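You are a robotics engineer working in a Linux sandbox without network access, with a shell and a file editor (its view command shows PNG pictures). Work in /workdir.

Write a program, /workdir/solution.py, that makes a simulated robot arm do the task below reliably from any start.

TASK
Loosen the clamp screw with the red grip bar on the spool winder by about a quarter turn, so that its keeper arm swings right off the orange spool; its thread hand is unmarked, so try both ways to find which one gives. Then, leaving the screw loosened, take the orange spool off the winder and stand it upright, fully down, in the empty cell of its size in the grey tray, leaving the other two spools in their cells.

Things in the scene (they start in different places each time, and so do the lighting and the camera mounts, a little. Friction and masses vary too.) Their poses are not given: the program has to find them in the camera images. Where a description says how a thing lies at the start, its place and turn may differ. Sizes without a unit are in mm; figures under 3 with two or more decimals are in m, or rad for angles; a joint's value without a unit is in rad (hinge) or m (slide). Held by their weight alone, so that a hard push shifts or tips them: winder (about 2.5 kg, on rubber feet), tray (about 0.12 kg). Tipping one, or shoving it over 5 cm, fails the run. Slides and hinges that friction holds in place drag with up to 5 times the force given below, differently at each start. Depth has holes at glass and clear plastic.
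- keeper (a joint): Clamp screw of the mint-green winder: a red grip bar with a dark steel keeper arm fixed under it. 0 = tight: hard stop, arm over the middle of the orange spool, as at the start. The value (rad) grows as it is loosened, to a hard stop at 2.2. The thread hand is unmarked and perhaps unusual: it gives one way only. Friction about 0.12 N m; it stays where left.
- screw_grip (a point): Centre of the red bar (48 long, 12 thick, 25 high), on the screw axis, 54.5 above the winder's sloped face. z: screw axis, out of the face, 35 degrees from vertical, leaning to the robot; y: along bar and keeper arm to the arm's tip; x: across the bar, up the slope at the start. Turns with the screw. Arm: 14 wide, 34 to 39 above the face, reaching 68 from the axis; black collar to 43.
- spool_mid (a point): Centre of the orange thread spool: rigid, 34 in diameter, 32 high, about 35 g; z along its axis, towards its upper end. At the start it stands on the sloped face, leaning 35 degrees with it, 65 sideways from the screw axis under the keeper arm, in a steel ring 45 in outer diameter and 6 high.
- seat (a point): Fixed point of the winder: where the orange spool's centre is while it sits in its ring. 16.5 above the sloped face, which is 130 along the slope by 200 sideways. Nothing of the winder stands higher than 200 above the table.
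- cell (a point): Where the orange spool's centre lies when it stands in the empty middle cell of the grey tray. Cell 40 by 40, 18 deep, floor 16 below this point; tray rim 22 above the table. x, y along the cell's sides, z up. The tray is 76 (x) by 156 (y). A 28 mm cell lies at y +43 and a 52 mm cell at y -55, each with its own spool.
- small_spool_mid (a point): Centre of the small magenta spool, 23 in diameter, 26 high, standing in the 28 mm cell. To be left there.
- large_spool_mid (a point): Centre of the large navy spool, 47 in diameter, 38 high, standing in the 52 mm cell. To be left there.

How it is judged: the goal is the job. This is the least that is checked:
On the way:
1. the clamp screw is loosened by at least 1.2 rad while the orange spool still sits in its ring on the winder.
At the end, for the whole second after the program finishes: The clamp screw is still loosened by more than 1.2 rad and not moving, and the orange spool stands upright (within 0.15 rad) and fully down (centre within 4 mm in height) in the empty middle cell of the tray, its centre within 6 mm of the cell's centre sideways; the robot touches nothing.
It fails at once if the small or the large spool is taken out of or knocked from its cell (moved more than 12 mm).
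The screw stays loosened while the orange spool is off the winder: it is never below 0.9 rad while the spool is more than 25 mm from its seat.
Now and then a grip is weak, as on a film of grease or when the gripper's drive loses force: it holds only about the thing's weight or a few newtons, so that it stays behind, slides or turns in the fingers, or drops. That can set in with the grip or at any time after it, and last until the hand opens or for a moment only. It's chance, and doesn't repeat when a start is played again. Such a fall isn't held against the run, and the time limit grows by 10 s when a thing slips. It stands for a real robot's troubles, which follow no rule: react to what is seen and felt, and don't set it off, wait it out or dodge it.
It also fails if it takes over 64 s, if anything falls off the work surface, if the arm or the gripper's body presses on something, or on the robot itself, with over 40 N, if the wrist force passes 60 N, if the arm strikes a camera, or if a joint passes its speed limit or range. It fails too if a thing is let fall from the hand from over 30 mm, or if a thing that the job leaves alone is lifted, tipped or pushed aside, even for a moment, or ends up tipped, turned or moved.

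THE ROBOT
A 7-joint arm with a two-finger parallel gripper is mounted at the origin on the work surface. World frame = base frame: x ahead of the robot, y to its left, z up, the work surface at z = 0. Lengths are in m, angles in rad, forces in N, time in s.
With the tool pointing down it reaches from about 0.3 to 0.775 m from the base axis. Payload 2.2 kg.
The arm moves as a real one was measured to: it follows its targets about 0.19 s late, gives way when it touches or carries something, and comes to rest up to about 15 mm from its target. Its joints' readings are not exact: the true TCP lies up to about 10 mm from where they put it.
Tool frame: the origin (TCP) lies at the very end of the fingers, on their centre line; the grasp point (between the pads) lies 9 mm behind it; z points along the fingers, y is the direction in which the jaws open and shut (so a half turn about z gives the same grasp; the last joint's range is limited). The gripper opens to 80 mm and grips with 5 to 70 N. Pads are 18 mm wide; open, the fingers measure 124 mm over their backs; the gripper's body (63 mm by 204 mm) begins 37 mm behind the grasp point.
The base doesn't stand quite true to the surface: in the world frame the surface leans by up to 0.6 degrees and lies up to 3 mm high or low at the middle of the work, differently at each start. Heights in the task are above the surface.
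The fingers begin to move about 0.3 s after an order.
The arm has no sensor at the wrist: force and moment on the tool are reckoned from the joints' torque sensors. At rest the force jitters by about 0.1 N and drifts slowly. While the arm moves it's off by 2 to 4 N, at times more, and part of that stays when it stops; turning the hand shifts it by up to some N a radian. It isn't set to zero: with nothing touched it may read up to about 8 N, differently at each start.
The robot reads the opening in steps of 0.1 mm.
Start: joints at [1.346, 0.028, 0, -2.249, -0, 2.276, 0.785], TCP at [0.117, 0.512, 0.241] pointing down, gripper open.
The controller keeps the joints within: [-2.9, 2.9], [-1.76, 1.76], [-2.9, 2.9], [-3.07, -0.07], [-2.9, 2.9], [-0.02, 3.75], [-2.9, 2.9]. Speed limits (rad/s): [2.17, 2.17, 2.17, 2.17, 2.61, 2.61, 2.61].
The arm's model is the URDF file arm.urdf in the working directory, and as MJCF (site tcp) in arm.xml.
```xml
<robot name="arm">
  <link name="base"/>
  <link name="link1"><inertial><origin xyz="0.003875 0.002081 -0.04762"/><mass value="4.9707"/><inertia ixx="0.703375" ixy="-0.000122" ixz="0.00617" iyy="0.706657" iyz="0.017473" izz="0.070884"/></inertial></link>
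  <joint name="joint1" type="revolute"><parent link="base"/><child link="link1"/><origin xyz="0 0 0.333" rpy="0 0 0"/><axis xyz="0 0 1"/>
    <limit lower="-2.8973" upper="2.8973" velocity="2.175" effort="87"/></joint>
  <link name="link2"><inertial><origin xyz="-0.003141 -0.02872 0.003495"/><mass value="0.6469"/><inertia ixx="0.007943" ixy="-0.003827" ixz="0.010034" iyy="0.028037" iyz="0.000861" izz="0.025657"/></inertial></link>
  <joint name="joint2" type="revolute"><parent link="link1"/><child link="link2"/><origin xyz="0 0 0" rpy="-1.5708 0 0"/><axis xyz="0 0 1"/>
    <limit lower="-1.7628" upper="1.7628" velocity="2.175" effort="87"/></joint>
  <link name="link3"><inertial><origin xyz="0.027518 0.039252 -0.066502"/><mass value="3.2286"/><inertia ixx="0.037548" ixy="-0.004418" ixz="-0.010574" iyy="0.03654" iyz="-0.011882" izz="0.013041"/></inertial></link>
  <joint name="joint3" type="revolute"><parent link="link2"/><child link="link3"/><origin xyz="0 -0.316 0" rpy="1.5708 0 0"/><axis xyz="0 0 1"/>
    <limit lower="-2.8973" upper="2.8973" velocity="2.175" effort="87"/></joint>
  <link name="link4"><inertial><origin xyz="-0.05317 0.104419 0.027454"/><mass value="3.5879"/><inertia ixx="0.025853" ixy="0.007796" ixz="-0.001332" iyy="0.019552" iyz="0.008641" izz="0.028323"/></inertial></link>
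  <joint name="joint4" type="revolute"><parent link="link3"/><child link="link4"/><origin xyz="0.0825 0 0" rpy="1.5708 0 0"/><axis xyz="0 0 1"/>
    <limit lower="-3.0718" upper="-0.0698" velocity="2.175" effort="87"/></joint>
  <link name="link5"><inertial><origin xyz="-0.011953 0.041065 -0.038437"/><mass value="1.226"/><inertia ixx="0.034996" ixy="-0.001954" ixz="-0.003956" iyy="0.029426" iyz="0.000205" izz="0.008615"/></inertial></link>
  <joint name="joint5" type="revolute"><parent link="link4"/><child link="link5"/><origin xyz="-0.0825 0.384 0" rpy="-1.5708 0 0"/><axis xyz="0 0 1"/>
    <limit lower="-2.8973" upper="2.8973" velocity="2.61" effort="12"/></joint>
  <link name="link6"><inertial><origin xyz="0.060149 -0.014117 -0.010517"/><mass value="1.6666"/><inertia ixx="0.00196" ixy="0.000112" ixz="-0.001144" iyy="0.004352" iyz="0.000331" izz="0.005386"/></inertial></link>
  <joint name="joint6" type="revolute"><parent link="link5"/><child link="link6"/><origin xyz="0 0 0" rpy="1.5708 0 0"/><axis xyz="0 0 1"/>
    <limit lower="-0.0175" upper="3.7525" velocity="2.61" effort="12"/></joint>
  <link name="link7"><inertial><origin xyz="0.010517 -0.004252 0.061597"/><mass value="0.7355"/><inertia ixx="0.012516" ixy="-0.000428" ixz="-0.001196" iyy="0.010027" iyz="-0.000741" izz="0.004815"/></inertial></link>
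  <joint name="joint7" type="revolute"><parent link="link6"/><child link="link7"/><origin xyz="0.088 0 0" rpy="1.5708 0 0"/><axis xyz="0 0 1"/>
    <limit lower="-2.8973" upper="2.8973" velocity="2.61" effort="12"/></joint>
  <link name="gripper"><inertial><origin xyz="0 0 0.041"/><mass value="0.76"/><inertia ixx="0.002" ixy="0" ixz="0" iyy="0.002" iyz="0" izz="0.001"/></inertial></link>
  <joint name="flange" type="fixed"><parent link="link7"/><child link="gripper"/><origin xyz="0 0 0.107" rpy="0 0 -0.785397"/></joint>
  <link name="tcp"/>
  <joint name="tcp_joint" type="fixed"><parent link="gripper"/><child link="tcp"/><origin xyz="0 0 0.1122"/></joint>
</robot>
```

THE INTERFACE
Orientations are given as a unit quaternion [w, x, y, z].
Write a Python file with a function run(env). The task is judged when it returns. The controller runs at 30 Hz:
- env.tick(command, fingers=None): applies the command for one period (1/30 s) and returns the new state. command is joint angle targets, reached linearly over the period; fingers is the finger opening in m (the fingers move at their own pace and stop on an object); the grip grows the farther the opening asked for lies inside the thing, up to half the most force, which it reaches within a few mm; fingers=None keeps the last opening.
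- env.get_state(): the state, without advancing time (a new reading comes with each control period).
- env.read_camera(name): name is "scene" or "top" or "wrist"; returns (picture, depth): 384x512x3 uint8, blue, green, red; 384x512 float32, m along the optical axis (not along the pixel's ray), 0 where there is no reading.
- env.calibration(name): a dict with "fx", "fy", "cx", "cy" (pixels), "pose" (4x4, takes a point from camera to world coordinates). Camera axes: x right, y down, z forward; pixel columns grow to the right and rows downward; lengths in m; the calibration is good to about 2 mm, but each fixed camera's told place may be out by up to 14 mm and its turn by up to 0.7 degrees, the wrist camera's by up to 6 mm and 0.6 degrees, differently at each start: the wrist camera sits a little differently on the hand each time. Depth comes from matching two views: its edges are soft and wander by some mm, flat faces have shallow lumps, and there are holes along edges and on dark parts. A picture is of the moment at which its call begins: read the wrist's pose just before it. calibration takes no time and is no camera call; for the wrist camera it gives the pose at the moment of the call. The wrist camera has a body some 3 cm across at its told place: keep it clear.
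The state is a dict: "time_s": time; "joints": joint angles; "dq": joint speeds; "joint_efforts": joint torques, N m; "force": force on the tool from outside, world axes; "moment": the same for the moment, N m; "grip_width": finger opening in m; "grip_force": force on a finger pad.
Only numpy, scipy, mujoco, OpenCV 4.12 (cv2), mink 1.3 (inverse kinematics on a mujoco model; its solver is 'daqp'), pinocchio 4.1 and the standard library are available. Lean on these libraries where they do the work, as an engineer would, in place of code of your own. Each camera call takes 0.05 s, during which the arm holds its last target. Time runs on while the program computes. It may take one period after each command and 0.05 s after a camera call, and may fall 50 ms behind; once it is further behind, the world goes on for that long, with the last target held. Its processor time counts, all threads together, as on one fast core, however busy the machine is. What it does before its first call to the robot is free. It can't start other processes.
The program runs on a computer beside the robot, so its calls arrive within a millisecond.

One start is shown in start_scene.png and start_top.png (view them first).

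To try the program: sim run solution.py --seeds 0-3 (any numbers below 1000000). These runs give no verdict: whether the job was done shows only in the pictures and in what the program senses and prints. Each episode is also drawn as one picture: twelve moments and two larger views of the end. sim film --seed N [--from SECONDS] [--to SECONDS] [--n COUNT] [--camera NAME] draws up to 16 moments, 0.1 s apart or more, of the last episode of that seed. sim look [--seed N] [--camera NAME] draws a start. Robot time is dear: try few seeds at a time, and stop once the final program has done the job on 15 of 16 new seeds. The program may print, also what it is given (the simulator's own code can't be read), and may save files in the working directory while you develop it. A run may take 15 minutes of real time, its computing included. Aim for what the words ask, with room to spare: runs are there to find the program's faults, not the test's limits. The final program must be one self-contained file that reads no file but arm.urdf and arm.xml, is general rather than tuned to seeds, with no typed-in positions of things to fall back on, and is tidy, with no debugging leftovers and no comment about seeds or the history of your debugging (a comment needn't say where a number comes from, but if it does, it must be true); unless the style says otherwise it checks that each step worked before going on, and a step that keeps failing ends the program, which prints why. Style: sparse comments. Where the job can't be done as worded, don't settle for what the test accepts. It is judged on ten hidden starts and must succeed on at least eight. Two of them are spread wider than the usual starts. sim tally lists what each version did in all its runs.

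View /workdir/start_scene.png

View /workdir/start_top.png

```bash
cd /workdir; ls -la; cat arm.xml; sim --help; sim run --help; nproc
```

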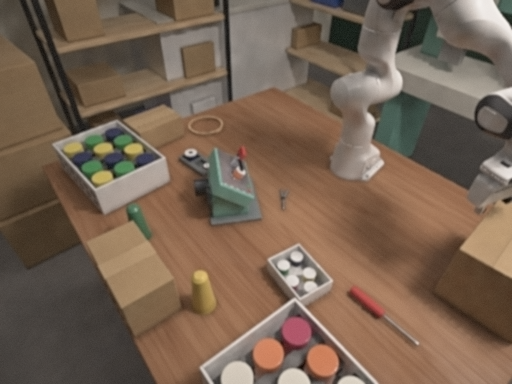

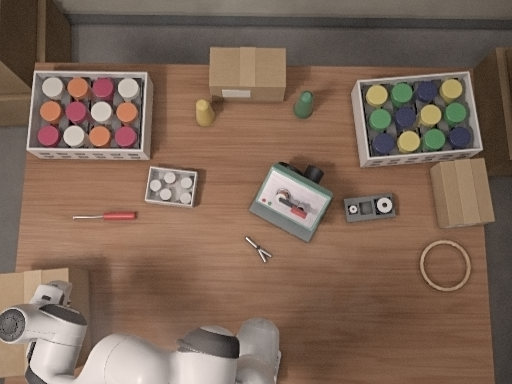

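```text
total 560
drwxr-xr-x  3 agent agent   4096 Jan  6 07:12 .
drwxr-xr-x 23 root  root    4096 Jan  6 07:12 ..
-rw-r--r--  1 agent agent   3571 Jan  1  1970 arm.urdf
-rw-r--r--  1 agent agent   2541 Jan  1  1970 arm.xml
drwxr-xr-x  2 agent agent   4096 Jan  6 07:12 pics
-rw-r--r--  1 agent agent 266743 Jan  1  1970 start_scene.png
-rw-r--r--  1 agent agent 278908 Jan  1  1970 start_top.png
<mujoco model="arm">
  <compiler angle="radian" eulerseq="XYZ"/>
  <worldbody>
    <body name="link1" pos="0 0 0.333" euler="0 0 0">
      <joint name="joint1" axis="0 0 1" range="-2.8973 2.8973" armature="0.254"/>
      <inertial pos="0.003875 0.002081 -0.04762" mass="4.9707" fullinertia="0.703375 0.706657 0.070884 -0.000122 0.00617 0.017473"/>
      <body name="link2" pos="0 0 0" euler="-1.5708 0 0">
        <joint name="joint2" axis="0 0 1" range="-1.7628 1.7628" armature="0.169"/>
        <inertial pos="-0.003141 -0.02872 0.003495" mass="0.6469" fullinertia="0.007943 0.028037 0.025657 -0.003827 0.010034 0.000861"/>
        <body name="link3" pos="0 -0.316 0" euler="1.5708 0 0">
          <joint name="joint3" axis="0 0 1" range="-2.8973 2.8973" armature="0.118"/>
          <inertial pos="0.027518 0.039252 -0.066502" mass="3.2286" fullinertia="0.037548 0.03654 0.013041 -0.004418 -0.010574 -0.011882"/>
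          <body name="link4" pos="0.0825 0 0" euler="1.5708 0 0">
            <joint name="joint4" axis="0 0 1" range="-3.0718 -0.0698" armature="0.106"/>
            <inertial pos="-0.05317 0.104419 0.027454" mass="3.5879" fullinertia="0.025853 0.019552 0.028323 0.007796 -0.001332 0.008641"/>
            <body name="link5" pos="-0.0825 0.384 0" euler="-1.5708 0 0">
              <joint name="joint5" axis="0 0 1" range="-2.8973 2.8973" armature="0.0643"/>
              <inertial pos="-0.011953 0.041065 -0.038437" mass="1.226" fullinertia="0.034996 0.029426 0.008615 -0.001954 -0.003956 0.000205"/>
              <body name="link6" pos="0 0 0" euler="1.5708 0 0">
                <joint name="joint6" axis="0 0 1" range="-0.0175 3.7525" armature="0.0464"/>
                <inertial pos="0.060149 -0.014117 -0.010517" mass="1.6666" fullinertia="0.00196 0.004352 0.005386 0.000112 -0.001144 0.000331"/>
                <body name="link7" pos="0.088 0 0" euler="1.5708 0 0">
                  <joint name="joint7" axis="0 0 1" range="-2.8973 2.8973" armature="0.0324"/>
                  <inertial pos="0.010517 -0.004252 0.061597" mass="0.7355" fullinertia="0.012516 0.010027 0.004815 -0.000428 -0.001196 -0.000741"/>
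                  <body name="gripper" pos="0 0 0.107" euler="0 0 -0.785397">
                    <inertial pos="0 0 0.041" mass="0.76" diaginertia="0.002 0.002 0.001"/>
                    <site name="tcp" pos="0 0 0.1122"/>
                  </body>
                </body>
              </body>
            </body>
          </body>
        </body>
      </body>
    </body>
  </worldbody>
</mujoco>usage: sim [-h] {run,look,film,tally} ...

positional arguments:
  {run,look,film,tally}

options:
  -h, --help            show this help message and exit
usage: sim run [-h] [--seeds SEEDS] [--film] program

positional arguments:
  program

options:
  -h, --help     show this help message and exit
  --seeds SEEDS
  --film
4
```

```bash
cd /workdir; sim look --help; sim film --help; for s in 1 2 3 4 5 6; do sim look --seed $s --camera top; done; sim look --seed 1 --camera wrist; ls pics; python -c "import matplotlib; print(1)"
```

```text
usage: sim look [-h] [--seed SEED] [--camera CAMERA]

options:
  -h, --help       show this help message and exit
  --seed SEED
  --camera CAMERA
usage: sim film [-h] [--seed SEED] [--from START] [--to STOP] [--n N]
                [--camera CAMERA]

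options:
  -h, --help       show this help message and exit
  --seed SEED
  --from START
  --to STOP
  --n N
  --camera CAMERA
picture: /workdir/pics/look_1.png
picture: /workdir/pics/look_2.png
picture: /workdir/pics/look_3.png
picture: /workdir/pics/look_4.png
picture: /workdir/pics/look_5.png
picture: /workdir/pics/look_6.png
picture: /workdir/pics/look_7.png
look_1.png
look_2.png
look_3.png
look_4.png
look_5.png
look_6.png
look_7.png
Traceback (most recent call last):
  File "<string>", line 1, in <module>
    import matplotlib; print(1)
    ^^^^^^^^^^^^^^^^^
ModuleNotFoundError: No module named 'matplotlib'
```

```bash
cd /workdir; python -c "
import cv2,numpy as np
im=[cv2.imread(f'pics/look_{i}.png') for i in range(1,8)]
print([i.shape for i in im])
im=[cv2.resize(i,(512,384)) for i in im]
im+= [im[0]*0]*2
cv2.imwrite('m.png',np.vstack([np.hstack(im[i*3:i*3+3]) for i in range(3)]))"
```

View /workdir/m.png

```text
[(384, 512, 3), (384, 512, 3), (384, 512, 3), (384, 512, 3), (384, 512, 3), (384, 512, 3), (384, 512, 3)]
```

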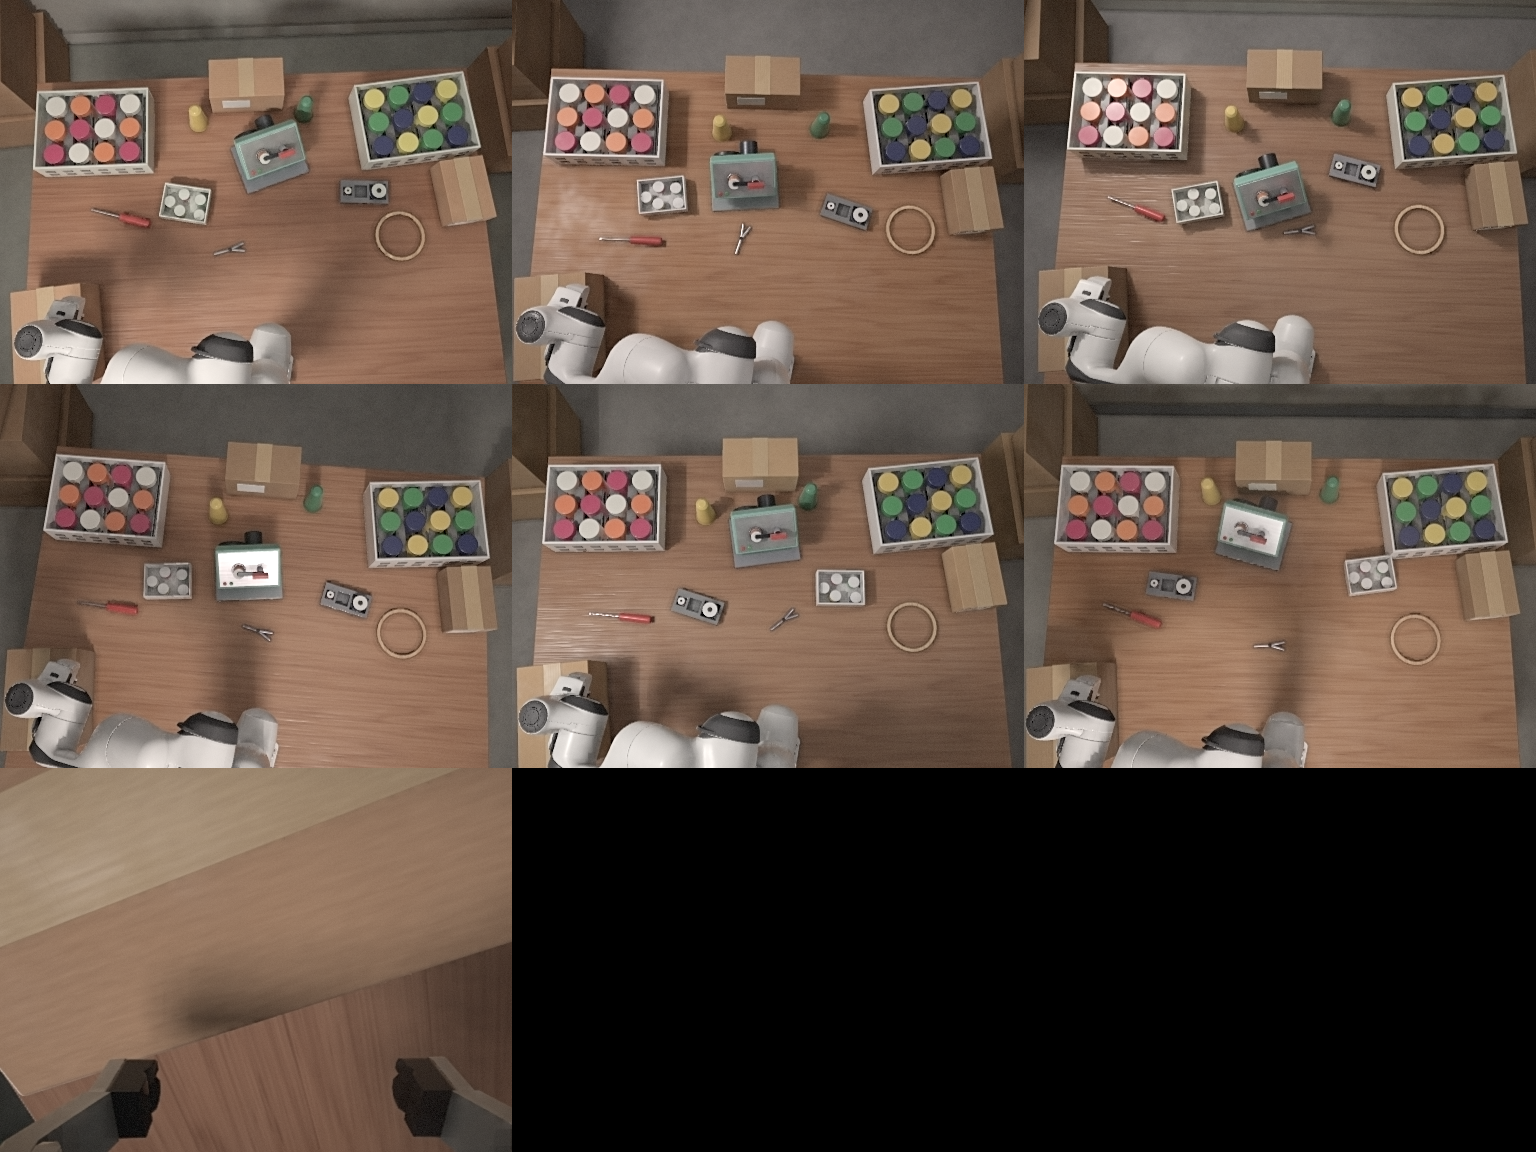

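```bash
cd /workdir; mkdir -p d; cat > dump.py <<'E'
import numpy as np, pickle, os, time
def run(env):
    out={'state':env.get_state()}
    for n in ('top','scene','wrist'):
        c=env.calibration(n); im,d=env.read_camera(n); out[n]=(im,d,c)
    print(out['state']); 
    for n in ('top','scene','wrist'): print(n,out[n][2])
    pickle.dump(out,open(f'/workdir/d/start_{time.time():.3f}.pkl','wb'))
E
sim run dump.py --seeds 0-7 | head -120; ls d
```

```text
seed 0: ran (1.45 s)
  peaks (forces smoothed over 0.04 s; joint_speed as a share of its limit): {'wrist_N': 0.04, 'joint_speed': 0.0}
  printed:
    {'time_s': 0.0, 'joints': array([ 1.34589577e+00,  2.70507303e-02,  1.08205131e-04, -2.25144619e+00,
           -3.05598084e-07,  2.27631384e+00,  7.85408167e-01]), 'dq': array([-1.14821989e-03, -5.04798405e-04, -1.00118590e-03,  2.00042343e-04,
            7.75097368e-04,  1.74724759e-03,  3.10004855e-05]), 'joint_efforts': array([  0.94242625, -30.43792458,   0.99308189,  21.28422033,
             0.74702524,   2.02696716,  -0.07195012]), 'force': array([ 2.08546982,  1.61824094, -2.5580915 ]), 'moment': array([ 0.21772428, -0.47137482, -0.12169109]), 'grip_force': 0.0, 'grip_width': 0.080496}
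    top {'fx': 521.3582210863868, 'fy': 521.3582210863868, 'cx': 253.60312267747975, 'cy': 190.27516653937974, 'pose': array([[-0.01297622, -0.98085793,  0.19429188,  0.20634643],
           [-0.99990045,  0.01380569,  0.00291569, -0.00281367],
           [-0.00554222, -0.19423471, -0.98093943,  1.6781335 ],
           [ 0.        ,  0.        ,  0.        ,  1.        ]])}
    scene {'fx': 349.87354608811154, 'fy': 349.87354608811154, 'cx': 255.44671659502902, 'cy': 193.96260424472, 'pose': array([[-0.79352728,  0.41036383, -0.44935063,  0.96310348],
           [ 0.60828289,  0.55613146, -0.56631239,  0.61573685],
           [ 0.0175039 , -0.72271663, -0.69092278,  0.85747809],
           [ 0.        ,  0.        ,  0.        ,  1.        ]])}
    wrist {'fx': 327.02434493178214, 'fy': 327.02434493178214, 'cx': 255.2368234012586, 'cy': 186.4055936709483, 'pose': array([[ 9.74514982e-01, -2.10218964e-01, -7.82849774e-02,
             1.22989561e-01],
           [-2.24320950e-01, -9.14505679e-01, -3.36688987e-01,
             5.86879804e-01],
           [-8.13646223e-04,  3.45669422e-01, -9.38356003e-01,
             3.30953694e-01],
           [ 0.00000000e+00,  0.00000000e+00,  0.00000000e+00,
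             1.00000000e+00]])}
seed 1: ran (1.45 s)
  peaks (forces smoothed over 0.04 s; joint_speed as a share of its limit): {'wrist_N': 0.03, 'joint_speed': 0.0}
  printed:
    {'time_s': 0.0, 'joints': array([ 1.34590077e+00,  2.70622087e-02,  1.01110557e-04, -2.25144552e+00,
            1.45048072e-06,  2.27632711e+00,  7.85397835e-01]), 'dq': array([-9.87547753e-04, -6.67357696e-05,  1.22096962e-03,  9.50907807e-04,
            8.52578185e-04,  5.31754261e-04,  5.31979674e-04]), 'joint_efforts': array([ 2.41600277e-02, -2.96493944e+01,  7.39311869e-02,  2.25986032e+01,
            4.14586659e-01,  2.91596897e+00, -6.36390619e-02]), 'force': array([-0.41932317, -3.24677648, -0.70561573]), 'moment': array([-0.13453161,  0.02953307, -0.105028  ]), 'grip_force': 0.0, 'grip_width': 0.080496}
    top {'fx': 521.3582210863868, 'fy': 521.3582210863868, 'cx': 253.60312267747975, 'cy': 190.27516653937974, 'pose': array([[-0.03545835, -0.98063228,  0.19262149,  0.19266527],
           [-0.9992778 ,  0.03742467,  0.00657819,  0.02104618],
           [-0.01365958, -0.19224913, -0.98125108,  1.69267356],
           [ 0.        ,  0.        ,  0.        ,  1.        ]])}
    scene {'fx': 349.87354608811154, 'fy': 349.87354608811154, 'cx': 255.44671659502902, 'cy': 193.96260424472, 'pose': array([[-0.77920212,  0.41850372, -0.46658192,  0.97585137],
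           [ 0.62663452,  0.53580039, -0.56590381,  0.60186226],
           [ 0.01316193, -0.73332979, -0.67974568,  0.80113461],
           [ 0.        ,  0.        ,  0.        ,  1.        ]])}
    wrist {'fx': 327.02434493178214, 'fy': 327.02434493178214, 'cx': 255.2368234012586, 'cy': 186.4055936709483, 'pose': array([[ 9.74514962e-01, -2.10219036e-01, -7.82850333e-02,
             1.22982744e-01],
           [-2.24321037e-01, -9.14505257e-01, -3.36690075e-01,
             5.86884076e-01],
           [-8.13411627e-04,  3.45670496e-01, -9.38355608e-01,
             3.30953210e-01],
           [ 0.00000000e+00,  0.00000000e+00,  0.00000000e+00,
             1.00000000e+00]])}
seed 2: ran (1.45 s)
  peaks (forces smoothed over 0.04 s; joint_speed as a share of its limit): {'wrist_N': 0.04, 'joint_speed': 0.0}
  printed:
    {'time_s': 0.0, 'joints': array([ 1.34590750e+00,  2.70544308e-02,  1.04669485e-04, -2.25144774e+00,
           -3.95921477e-06,  2.27633232e+00,  7.85401446e-01]), 'dq': array([ 0.00065266,  0.00045879,  0.00069939, -0.00086408,  0.00056643,
            0.00031927,  0.00018078]), 'joint_efforts': array([ -0.11944402, -30.78775434,  -0.09391924,  22.17174703,
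             0.32516067,   2.54005752,   0.04362846]), 'force': array([-0.17729293,  0.16381648, -2.6487811 ]), 'moment': array([0.06269424, 0.19217499, 0.00355281]), 'grip_force': 0.0, 'grip_width': 0.080496}
    top {'fx': 521.3582210863868, 'fy': 521.3582210863868, 'cx': 253.60312267747975, 'cy': 190.27516653937974, 'pose': array([[ 0.01303267, -0.97896947,  0.20359009,  0.19410005],
           [-0.99984065, -0.01524274, -0.00929116,  0.02142619],
           [ 0.01219903, -0.20343656, -0.97901213,  1.70338481],
           [ 0.        ,  0.        ,  0.        ,  1.        ]])}
    scene {'fx': 349.87354608811154, 'fy': 349.87354608811154, 'cx': 255.44671659502902, 'cy': 193.96260424472, 'pose': array([[-0.7876567 ,  0.42758014, -0.44359007,  0.97822926],
           [ 0.61599457,  0.53232525, -0.58067247,  0.62733285],
           [-0.01214982, -0.73061963, -0.6826766 ,  0.83387329],
           [ 0.        ,  0.        ,  0.        ,  1.        ]])}
    wrist {'fx': 327.02434493178214, 'fy': 327.02434493178214, 'cx': 255.2368234012586, 'cy': 186.4055936709483, 'pose': array([[ 9.74514924e-01, -2.10219298e-01, -7.82847996e-02,
             1.22964145e-01],
           [-2.24321201e-01, -9.14505939e-01, -3.36688115e-01,
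             5.86882248e-01],
           [-8.13574821e-04,  3.45668533e-01, -9.38356331e-01,
             3.30951579e-01],
           [ 0.00000000e+00,  0.00000000e+00,  0.00000000e+00,
             1.00000000e+00]])}
seed 3: ran (1.45 s)
  peaks (forces smoothed over 0.04 s; joint_speed as a share of its limit): {'wrist_N': 0.04, 'joint_speed': 0.0}
  printed:
    {'time_s': 0.0, 'joints': array([ 1.34590319e+00,  2.70556718e-02,  7.13799564e-05, -2.25144632e+00,
            8.10716449e-06,  2.27632481e+00,  7.85402913e-01]), 'dq': array([ 1.42909798e-04,  1.15351896e-03, -2.92469687e-04, -9.70045832e-04,
           -2.93877449e-05, -8.08425138e-04, -6.78350594e-05]), 'joint_efforts': array([ 8.17266437e-01, -2.79928537e+01,  8.39427482e-01,  1.94995539e+01,
            5.43541308e-01,  1.81574270e+00,  1.99264674e-02]), 'force': array([1.28190279, 1.12373708, 2.32468878]), 'moment': array([ 0.15246082, -0.1285109 , -0.03377028]), 'grip_force': 0.0, 'grip_width': 0.080496}
    top {'fx': 521.3582210863868, 'fy': 521.3582210863868, 'cx': 253.60312267747975, 'cy': 190.27516653937974, 'pose': array([[ 2.33728927e-02, -9.82366427e-01,  1.85499087e-01,
             1.92309782e-01],
           [-9.99726594e-01, -2.28431275e-02,  4.99291324e-03,
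             1.20507335e-02],
           [-6.67491035e-04, -1.85565070e-01, -9.82631752e-01,
             1.69830917e+00],
           [ 0.00000000e+00,  0.00000000e+00,  0.00000000e+00,
             1.00000000e+00]])}
    scene {'fx': 349.87354608811154, 'fy': 349.87354608811154, 'cx': 255.44671659502902, 'cy': 193.96260424472, 'pose': array([[-0.78864569,  0.43025973, -0.43922037,  0.97325245],
           [ 0.61466677,  0.53437782, -0.58019402,  0.61707075],
           [-0.0149245 , -0.72754168, -0.68590113,  0.83532365],
           [ 0.        ,  0.        ,  0.        ,  1.        ]])}
    wrist {'fx': 327.02434493178214, 'fy': 327.02434493178214, 'cx': 255.2368234012586, 'cy': 186.4055936709483, 'pose': array([[ 9.74508844e-01, -2.10244318e-01, -7.82932981e-02,
             1.22998468e-01],
           [-2.24347617e-01, -9.14499893e-01, -3.36686936e-01,
             5.86879626e-01],
           [-8.12697598e-04,  3.45669311e-01, -9.38356045e-01,
             3.30954465e-01],
           [ 0.00000000e+00,  0.00000000e+00,  0.00000000e+00,
             1.00000000e+00]])}
seed 4: ran (1.45 s)
  peaks (forces smoothed over 0.04 s; joint_speed as a share of its limit): {'wrist_N': 0.03, 'joint_speed': 0.0}
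  printed:
    {'time_s': 0.0, 'joints': array([ 1.34590229e+00,  2.70631791e-02,  1.02849036e-04, -2.25143665e+00,
            2.47461523e-06,  2.27632425e+00,  7.85391730e-01]), 'dq': array([-3.78092001e-04, -9.38280366e-04, -6.57466348e-04, -3.27973113e-04,
            2.02731698e-04,  9.98404881e-05,  2.81809993e-04]), 'joint_efforts': array([ -2.01351148, -29.87102549,  -1.99317846,  22.53084376,
            -0.28866674,   3.0077796 ,  -0.24412352]), 'force': array([-4.4706162, -1.4008474, -0.7620052]), 'moment': array([-0.15504409,  0.68102871, -0.26403247]), 'grip_force': 0.0, 'grip_width': 0.080496}
    top {'fx': 521.3582210863868, 'fy': 521.3582210863868, 'cx': 253.60312267747975, 'cy': 190.27516653937974, 'pose': array([[ 0.06572387, -0.9785682 ,  0.19515287,  0.19129477],
           [-0.99783138, -0.06515826,  0.00932367,  0.00884019],
           [ 0.00359198, -0.19534245, -0.98072852,  1.69493358],
           [ 0.        ,  0.        ,  0.        ,  1.        ]])}
    scene {'fx': 349.87354608811154, 'fy': 349.87354608811154, 'cx': 255.44671659502902, 'cy': 193.96260424472, 'pose': array([[-7.74304122e-01,  4.18662475e-01, -4.74525931e-01,
             9.83161416e-01],
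           [ 6.32813390e-01,  5.12962736e-01, -5.80014177e-01,
             6.43605092e-01],
           [ 5.83948886e-04, -7.49393731e-01, -6.62124381e-01,
             8.36770264e-01],
           [ 0.00000000e+00,  0.00000000e+00,  0.00000000e+00,
             1.00000000e+00]])}
    wrist {'fx': 327.02434493178214, 'fy': 327.02434493178214, 'cx': 255.2368234012586, 'cy': 186.4055936709483, 'pose': array([[ 9.74515022e-01, -2.10218726e-01, -7.82851118e-02,
             1.22985506e-01],
           [-2.24320774e-01, -9.14505248e-01, -3.36690276e-01,
             5.86884199e-01],
           [-8.13544866e-04,  3.45670708e-01, -9.38355529e-01,
start_1799219573.350.pkl
start_1799219573.368.pkl
start_1799219573.423.pkl
start_1799219573.841.pkl
start_1799219575.995.pkl
start_1799219576.001.pkl
start_1799219576.276.pkl
start_1799219576.972.pkl
```

```bash
cd /workdir; cat > v.py <<'E'
import pickle,glob,cv2,numpy as np,mujoco
def cloud(d,c):
    v,u=np.mgrid[:384,:512]
    p=np.stack([(u-c['cx'])/c['fx']*d,(v-c['cy'])/c['fy']*d,d],-1)
    return p@c['pose'][:3,:3].T+c['pose'][:3,3]
if __name__=='__main__':
  rows=[]
  for f in sorted(glob.glob('d/start*'))[:8]:
    o=pickle.load(open(f,'rb'))
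    im,d,c=o['top']; P=cloud(d,c)
    h=cv2.applyColorMap(np.clip((P[...,2]+.02)/.22*255,0,255).astype('u1'),cv2.COLORMAP_TURBO); h[d==0]=0
    s=np.s_[90:260,130:420]
    rows.append(np.hstack([cv2.resize(x[s],None,fx=1.7,fy=1.7,interpolation=cv2.INTER_CUBIC) for x in (im,h)]))
  cv2.imwrite('m.png',np.hstack([np.vstack(rows[:4]),np.vstack(rows[4:])]))
  m=mujoco.MjModel.from_xml_path('arm.xml');D=mujoco.MjData(m);D.qpos[:]=o['state']['joints'];mujoco.mj_forward(m,D)
  T=np.eye(4);T[:3,:3]=D.site_xmat[0].reshape(3,3);T[:3,3]=D.site_xpos[0]
  np.set_printoptions(precision=4,suppress=True)
  print(T);print(np.linalg.inv(T)@o['wrist'][2]['pose'])
  im,d,c=o['wrist']; h=cv2.applyColorMap(np.clip(d/.3*255,0,255).astype('u1'),cv2.COLORMAP_TURBO); h[d==0]=0
  cv2.imwrite('m2.png',np.hstack([im,h]))
E
python v.py
```

View /workdir/m.png

View /workdir/m2.png

```text
[[ 0.2229  0.9748 -0.0005  0.1168]
 [ 0.9748 -0.2229 -0.0021  0.5108]
 [-0.0022 -0.     -1.      0.2403]
 [ 0.      0.      0.      1.    ]]
[[-0.0014 -0.9391 -0.3436  0.0754]
 [ 1.     -0.0011 -0.0013 -0.0109]
 [ 0.0008 -0.3436  0.9391 -0.0908]
 [ 0.      0.      0.      1.    ]]
```

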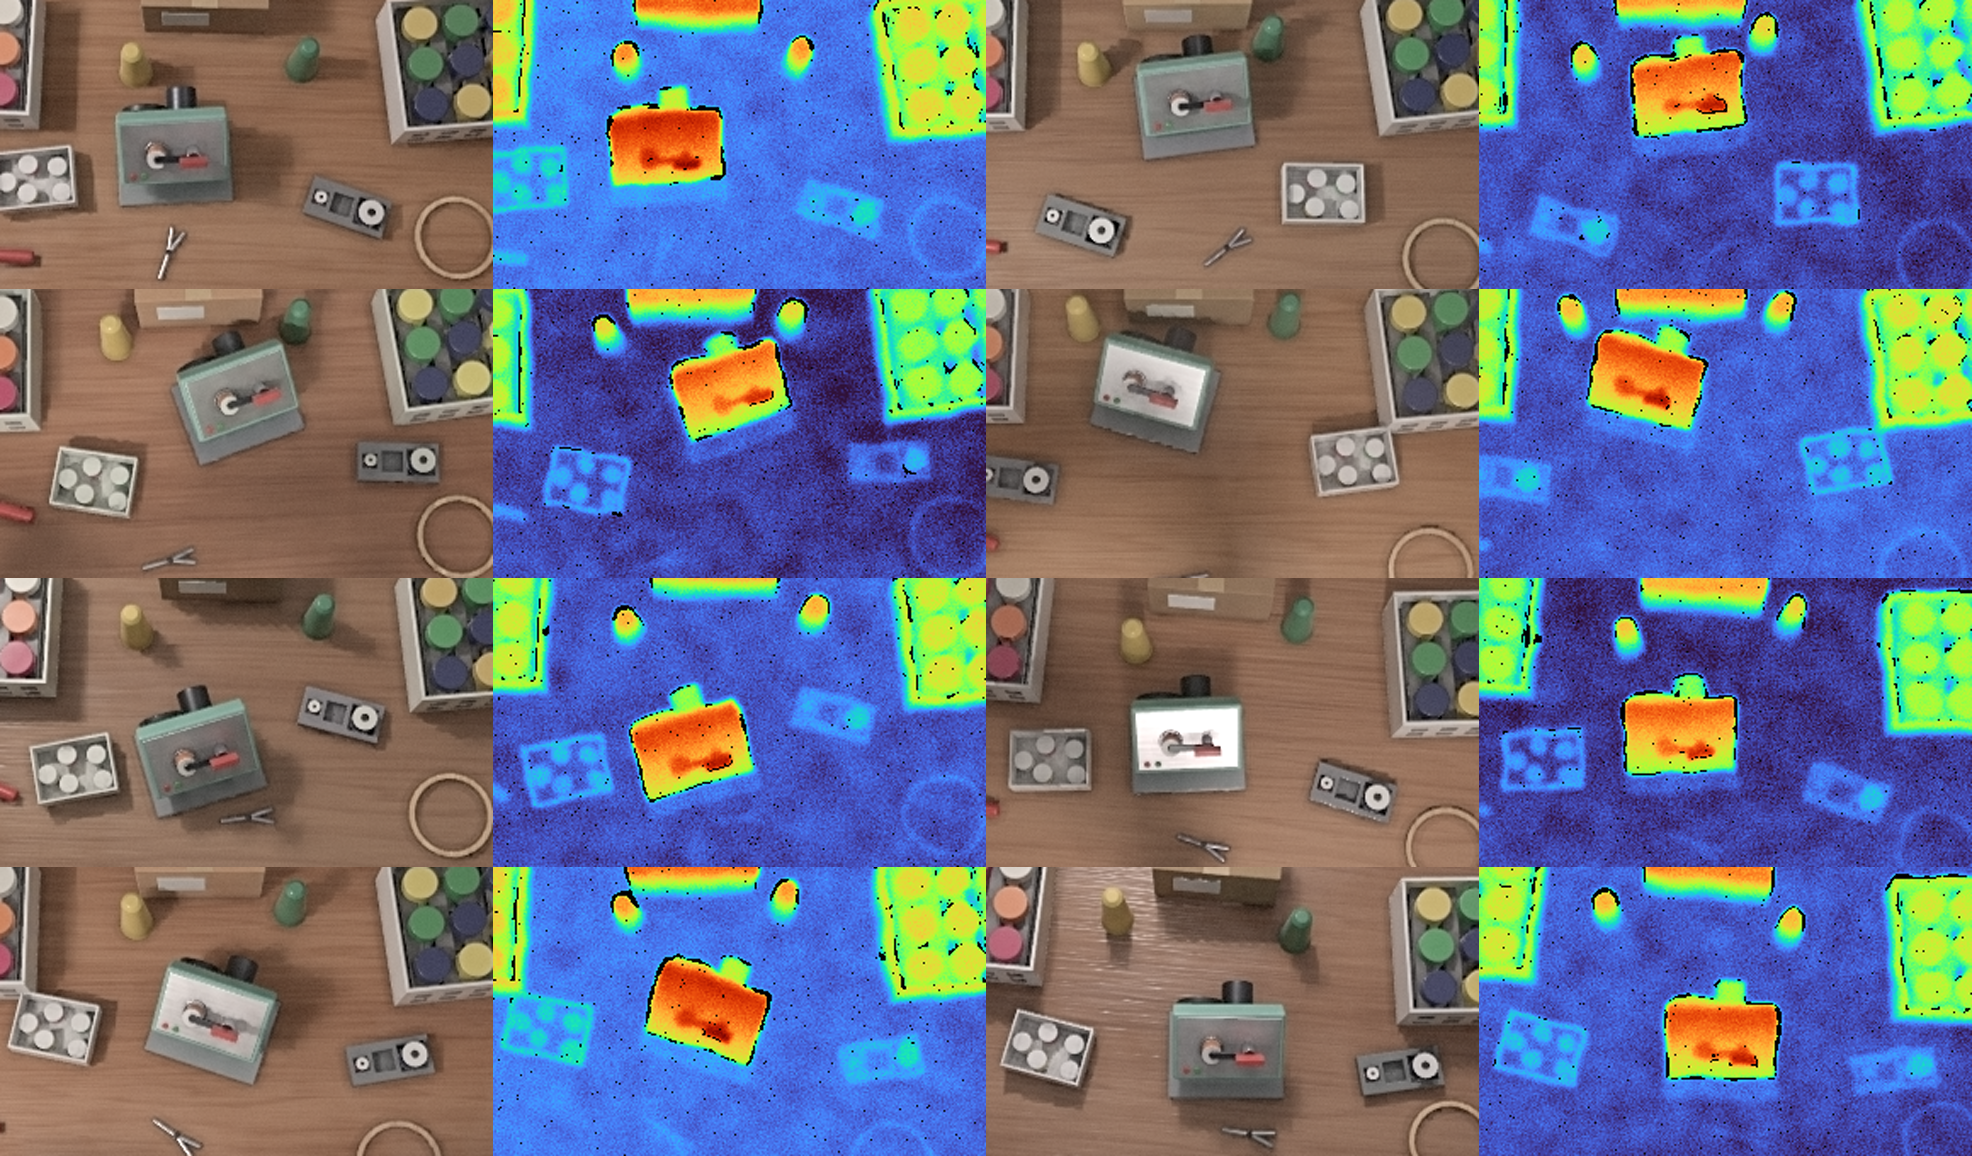

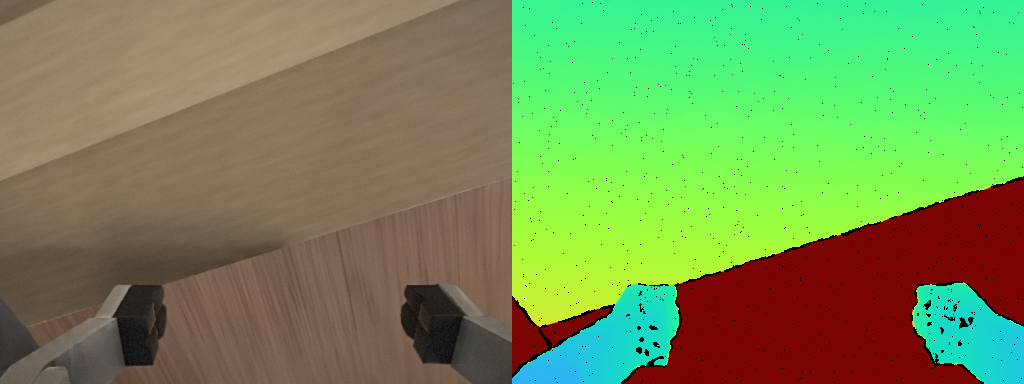

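```bash
cd /workdir; cat > t1.py <<'E'
from v import *
rows=[]
for f in sorted(glob.glob('d/start*'))[:8]:
    o=pickle.load(open(f,'rb'))
    im,d,c=o['top']; P=cloud(d,c)
    hsv=cv2.cvtColor(im,cv2.COLOR_BGR2HSV)
    s=np.s_[110:240,140:410]
    b=im.astype(float)
    w=np.clip(((b[...,2]-b[...,0])/(b[...,2]+b[...,0]+1)+.1)*600,0,255).astype('u1')
    rows.append(np.hstack([cv2.resize(x[s],None,fx=3,fy=3,interpolation=cv2.INTER_CUBIC) for x in (im,cv2.cvtColor(w,8))]))
    r=(b[...,2]>1.5*b[...,1])&(b[...,0]>.8*b[...,1])&(P[...,2]>.12)&(abs(P[...,1])<.25)&(d>0)&(P[...,0]>.3)
    print(r.sum(),np.median(P[r],0).round(3),np.median(im[r],0), np.median(P[220:300,200:330,2]).round(4))
cv2.imwrite('m.png',np.vstack(rows[2:6]))
E
python t1.py
```

View /workdir/m.png

```text
101 [0.525 0.039 0.183] [ 75.  76. 136.] 0.0102
79 [ 0.604 -0.072  0.167] [ 95.  99. 167.] -0.0054
119 [ 0.46  -0.003  0.174] [ 74.  76. 136.] -0.0014
78 [ 0.51  -0.023  0.187] [ 93.   95.5 161. ] 0.0116
75 [ 0.605 -0.034  0.176] [ 86.  88. 152.] -0.0042
32 [0.61  0.058 0.184] [ 87.   90.  141.5] 0.004
32 [0.497 0.006 0.166] [ 79.   80.5 126. ] -0.0055
116 [ 0.47  -0.067  0.171] [ 72.5  73.  145. ] -0.0041
```

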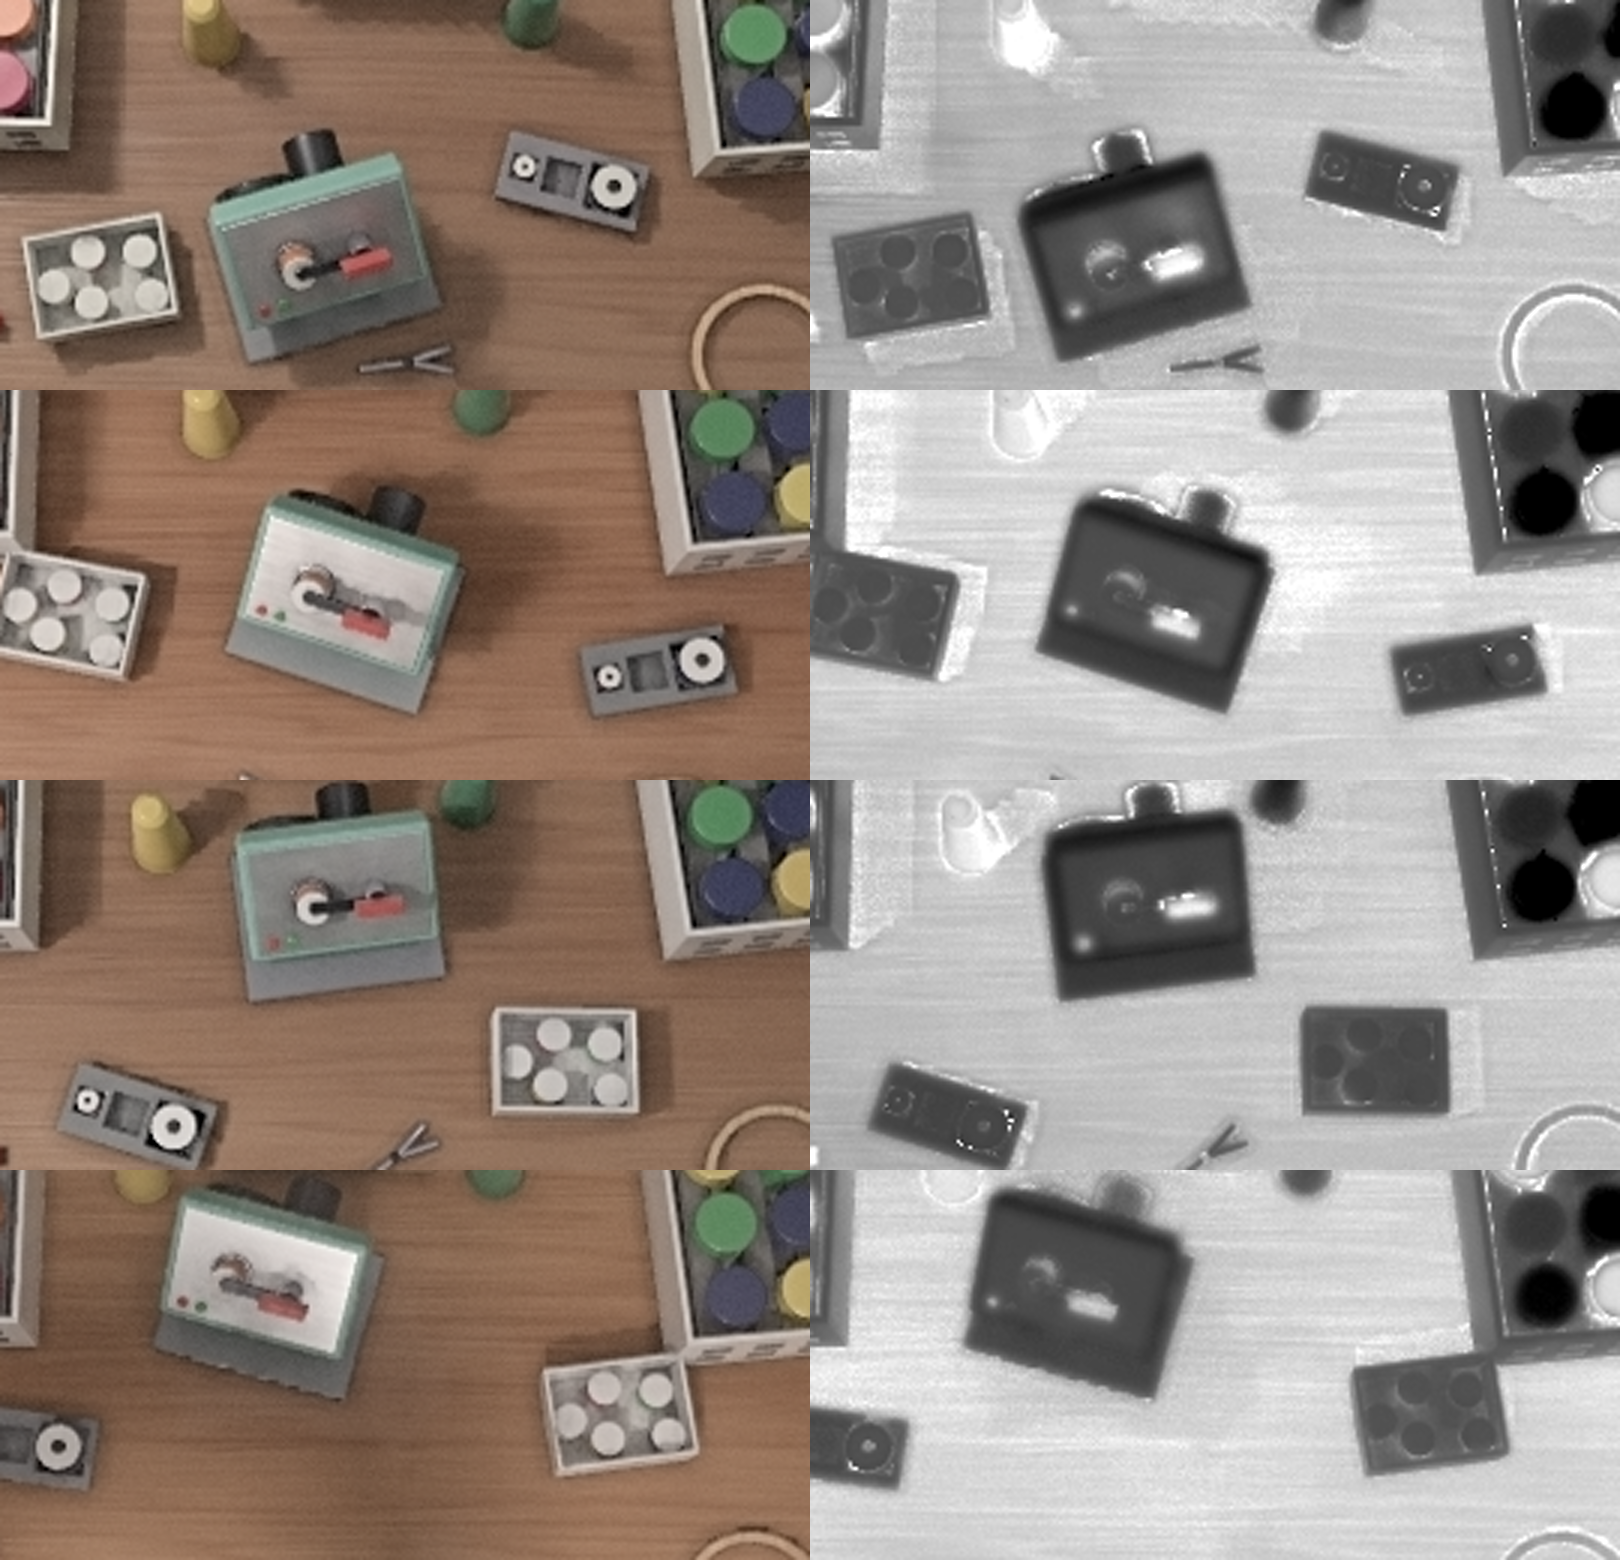

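```bash
cd /workdir; cat > base.py <<'E'
import cv2
import mink
import mujoco
import numpy as np
from scipy.optimize import least_squares
from scipy.spatial.transform import Rotation

cv2.setNumThreads(1)

DT = 1 / 30
UP = np.array([0.0, 0.0, 1.0])
SLOPE = np.radians(35)
BAR_TOP = 0.067
TRAY_RIM = 0.022
Q_EASY = np.array([0.0, 0.0, 0.0, -2.2, 0.0, 2.4, -0.785])


class Failure(Exception):
    pass


def unit(v):
    return v / np.linalg.norm(v)


def pose(R, p):
    T = np.eye(4)
    T[:3, :3], T[:3, 3] = R, p
    return T


def frame(z, y, p):
    x = unit(np.cross(y, z))
    return pose(np.column_stack([x, np.cross(unit(z), x), unit(z)]), p)


def shift(x=0.0, y=0.0, z=0.0):
    return pose(np.eye(3), [x, y, z])


def turn(x=0.0, y=0.0, z=0.0):
    return pose(Rotation.from_rotvec([x, y, z]).as_matrix(), np.zeros(3))


def apply(T, p):
    return np.asarray(p) @ T[:3, :3].T + T[:3, 3]


def rotvec(R):
    return Rotation.from_matrix(R).as_rotvec()


def blend(A, B, s):
    R = A[:3, :3] @ Rotation.from_rotvec(s * rotvec(A[:3, :3].T @ B[:3, :3])).as_matrix()
    return pose(R, A[:3, 3] + s * (B[:3, 3] - A[:3, 3]))


def ease(s):
    return s * s * (3 - 2 * s)


inv = np.linalg.inv


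class View:
    def __init__(self, image, depth, cal, T):
        self.image, self.depth, self.T = image, depth, T
        self.f, self.c = np.array([cal["fx"], cal["fy"]]), np.array([cal["cx"], cal["cy"]])
        v, u = np.indices(depth.shape, dtype=np.float32)
        self.rays = np.dstack([(u - self.c[0]) / self.f[0], (v - self.c[1]) / self.f[1], np.ones_like(u)]).astype(np.float32)
        self.points = cv2.transform(self.rays * depth[..., None], T[:3])
        self.valid = depth > 0
        self.b, self.g, self.r = cv2.split(cv2.GaussianBlur(image, (3, 3), 0).astype(np.float32) + 1)
        self.grey = (self.b + self.g + self.r) / 3

    def within(self, F):
        return cv2.transform(self.points, inv(F)[:3])

    def flatten(self, layer, F, half, step):
        """Resample a layer on the xy plane of frame F; columns run along x, rows along y."""
        C = inv(self.T) @ F @ shift(-half[0], -half[1])
        K = np.array([[self.f[0], 0, self.c[0]], [0, self.f[1], self.c[1]], [0, 0, 1]])
        H = K @ np.column_stack([C[:3, 0] * step, C[:3, 1] * step, C[:3, 3]])
        size = tuple(2 * round(h / step) + 1 for h in half)
        return cv2.warpPerspective(layer, H, size, flags=cv2.INTER_LINEAR | cv2.WARP_INVERSE_MAP, borderMode=cv2.BORDER_REPLICATE)


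def fit_plane(pts, normal, point, bands):
    for band in bands:
        near = pts[np.abs((pts - point) @ normal) < band]
        if len(near) < 30:
            raise Failure("a surface is not where it was expected")
        point = near.mean(0, dtype=float)
        normal = np.linalg.eigh(np.cov(near.T))[1][:, 0]
        normal = normal * np.sign(normal[2])
    return normal, point


def blobs(mask, least):
    n, labels, stats, _ = cv2.connectedComponentsWithStats(mask.astype(np.uint8))
    area = stats[:, cv2.CC_STAT_AREA]
    return [labels == i for i in np.argsort(-area) if i and area[i] >= least]


def find_table(top):
    p = top.points[top.valid][::7]
    p = p[(p[:, 0] > 0.15) & (np.hypot(p[:, 0], p[:, 1]) < 0.75) & (np.abs(p[:, 2]) < 0.04)]
    normal, point = fit_plane(p, UP, np.median(p, 0), (0.02, 0.01, 0.007))
    return frame(normal, [0, 1, 0], UP * (point @ normal) / normal[2])


def find_winder(top, table):
    """Rough screw frame on the sloped face: x up the slope, y to the spool, z out."""
    P = top.within(table)
    reach = np.hypot(P[..., 0], P[..., 1])
    tall = top.valid & (P[..., 2] > 0.07) & (P[..., 2] < 0.23) & (reach > 0.25) & (reach < 0.9)
    mint = (top.g > 1.15 * top.r) & (top.b > 1.05 * top.r) & (top.g > top.b)
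    red = top.r / np.maximum(top.g, top.b)
    found = []
    for seed in blobs(tall & (red > 1.3) & (top.b > 0.85 * top.g), 12):
        centre = np.median(P[seed], 0)
        if not 0.13 < centre[2] < 0.22 or seed.sum() > 400:
            continue
        off = np.linalg.norm(P - centre, axis=2)
        pts = P[tall & (off < 0.11)]
        if (mint & tall & (off < 0.16)).sum() < 40:
            continue
        try:
            normal, point = fit_plane(pts, UP, centre, (1, 0.015, 0.008, 0.006, 0.005))
        except Failure:
            continue
        flat = (np.abs((pts - point) @ normal) < 0.005).sum()
        if abs(np.arccos(normal[2]) - SLOPE) < 0.15 and (centre - point) @ normal > 0.03:
            out = np.append(unit(normal[:2]) * np.sin(SLOPE), np.cos(SLOPE))
            foot = centre - out * ((centre - point) @ out)
            found.append((flat, frame(out, np.cross(out, UP), foot)))
    if not found:
        raise Failure("the winder is not in the top view")
    return table @ max(found, key=lambda f: f[0])[1]


def tray_pattern(yaw, step, half):
    """Expected brightness and greyness of the tray from above, about its middle cell."""
    v, u = (np.indices((2 * half + 1,) * 2) - half) * step
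    x, y = np.cos(yaw) * u + np.sin(yaw) * v, np.cos(yaw) * v - np.sin(yaw) * u
    body = (np.abs(x) < 0.038) & (np.abs(y + 0.009) < 0.078)
    shade = np.zeros(x.shape, np.float32)
    for at, cell, spool in ((0.043, 0.014, 0.0115), (-0.055, 0.026, 0.0235)):
        shade[np.maximum(np.abs(x), np.abs(y - at)) < cell] = -0.4
        shade[np.hypot(x, y - at) < spool] = 1
        shade[np.hypot(x, y - at) < spool / 3] = 0
    return [cv2.GaussianBlur(t, (3, 3), 0) for t in (shade, body.astype(np.float32))]


def find_tray(top, table):
    """Rough frame of the middle cell at rim height."""
    step, half, pad = 0.004, (0.42, 0.7), 25
    F = table @ shift(0.48, 0, TRAY_RIM + 0.005)
    shade = top.flatten(top.grey, F, half, step)
    greyness = top.flatten(np.clip((top.b - top.r) / (top.b + top.r), -0.25, 0), F, half, step)
    best = (0, None)
    for yaw in np.radians(np.arange(0, 360, 8)):
        a, b = (cv2.matchTemplate(layer, t, cv2.TM_CCOEFF_NORMED)
                for layer, t in zip((shade, greyness), tray_pattern(yaw, step, pad)))
        _, score, _, at = cv2.minMaxLoc(np.maximum(a, 0) * np.maximum(b, 0))
        if score > best[0]:
            best = (score, F @ shift(*((np.array(at) + pad) * step - half), -0.005) @ turn(z=yaw))
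    print('tray score', best[0])
    if best[0] < 0.15:
        raise Failure("the tray is not in the top view")
    return best[1]


class Kinematics:
    def __init__(self):
        self.model = mujoco.MjModel.from_xml_path("arm.xml")
        self.config = mink.Configuration(self.model)
        self.tool = mink.FrameTask("tcp", "site", position_cost=3.0, orientation_cost=1.0, lm_damping=0.05)
        self.posture = mink.PostureTask(self.model, cost=[0.01, 0.01, 0.02, 0.01, 0.02, 0.01, 0.01])
        self.limits = [mink.ConfigurationLimit(self.model, min_distance_from_limits=0.08)]

    def fk(self, q):
        self.config.update(q)
        return self.config.get_transform_frame_to_world("tcp", "site").as_matrix()

    def ik(self, T, q, steps=3, pull=0.0):
        self.config.update(q)
        self.tool.set_target(mink.SE3.from_matrix(T))
        for _ in range(steps):
            self.posture.set_target(self.config.q + pull * (Q_EASY - self.config.q))
            v = mink.solve_ik(self.config, [self.tool, self.posture], 1.0, "daqp", limits=self.limits)
            self.config.integrate_inplace(v, 1.0)
        return self.config.q.copy()


def facing(F, x=0.0, y=0.0, z=0.0):
    """Tool pose pointing down F's z axis, jaws along F's x, camera on its +y side."""
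    return F @ pose(np.array([[0, 1, 0], [1, 0, 0], [0, 0, -1.0]]), [x, y, z])
E
cat > t2.py <<'E'
from base import *
import pickle,glob,time
np.set_printoptions(precision=3,suppress=True,linewidth=150)
for f in sorted(glob.glob('d/start*'))[:8]:
    im,d,c=pickle.load(open(f,'rb'))['top']
    t=time.time();top=View(im,d,c,c['pose']);tb=find_table(top);W=find_winder(top,tb);t1=time.time();C=find_tray(top,tb)
    print(W[:3,3],W[:3,0],C[:3,3],C[:3,0],t1-t,time.time()-t1)
k=Kinematics()
for x in (.45,.55,.68):
  for y,yaw in ((0,0),(-.12,.5),(.12,-.5),(-.12,-.5)):
    W=shift(x,y,.13)@turn(z=yaw)@turn(y=-SLOPE)
    T=facing(W,z=.14);t=time.time();q=k.ik(T,Q_EASY,30,.3);print(x,y,yaw,q,np.abs(k.fk(q)-T).max().round(4),time.time()-t)
    for a in (0,1.7,-1.7):
      q2=q
      for s in np.linspace(0,1,30): q2=k.ik(facing(W,z=.14-.095*s),q2)
      for s in np.linspace(0,1,30): q2=k.ik(facing(W,z=.045)@turn(z=a*s),q2)
      print('     ',a,q2)
E
python t2.py
```

```text
tray score 0.7399177551269531
[0.553 0.042 0.143] [0.809 0.087 0.582] [ 0.48  -0.248  0.032] [ 0.961 -0.276  0.006] 0.029944181442260742 0.09158945083618164
tray score 0.5356021523475647
[ 0.631 -0.058  0.121] [0.761 0.311 0.569] [ 0.504 -0.32   0.012] [ 1.    0.   -0.01] 0.01942276954650879 0.0839071273803711
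tray score 0.6460545063018799
[0.487 0.008 0.131] [0.748 0.323 0.58 ] [ 0.584 -0.22   0.025] [ 0.99  -0.139  0.011] 0.018149852752685547 0.08321022987365723
tray score 0.7364047765731812
[ 0.539 -0.031  0.142] [ 0.785 -0.241  0.57 ] [ 0.488 -0.324  0.031] [ 0.99   0.139 -0.   ] 0.01564502716064453 0.07937908172607422
tray score 0.6524789333343506
[ 0.638 -0.028  0.128] [0.815 0.077 0.574] [0.424 0.236 0.021] [ 0.961 -0.276 -0.003] 0.018876314163208008 0.08142256736755371
Traceback (most recent call last):
  File "/workdir/t2.py", line 6, in <module>
    t=time.time();top=View(im,d,c,c['pose']);tb=find_table(top);W=find_winder(top,tb);t1=time.time();C=find_tray(top,tb)
                                                                  ~~~~~~~~~~~^^^^^^^^
  File "/workdir/base.py", line 138, in find_winder
    raise Failure("the winder is not in the top view")
base.Failure: the winder is not in the top view
```

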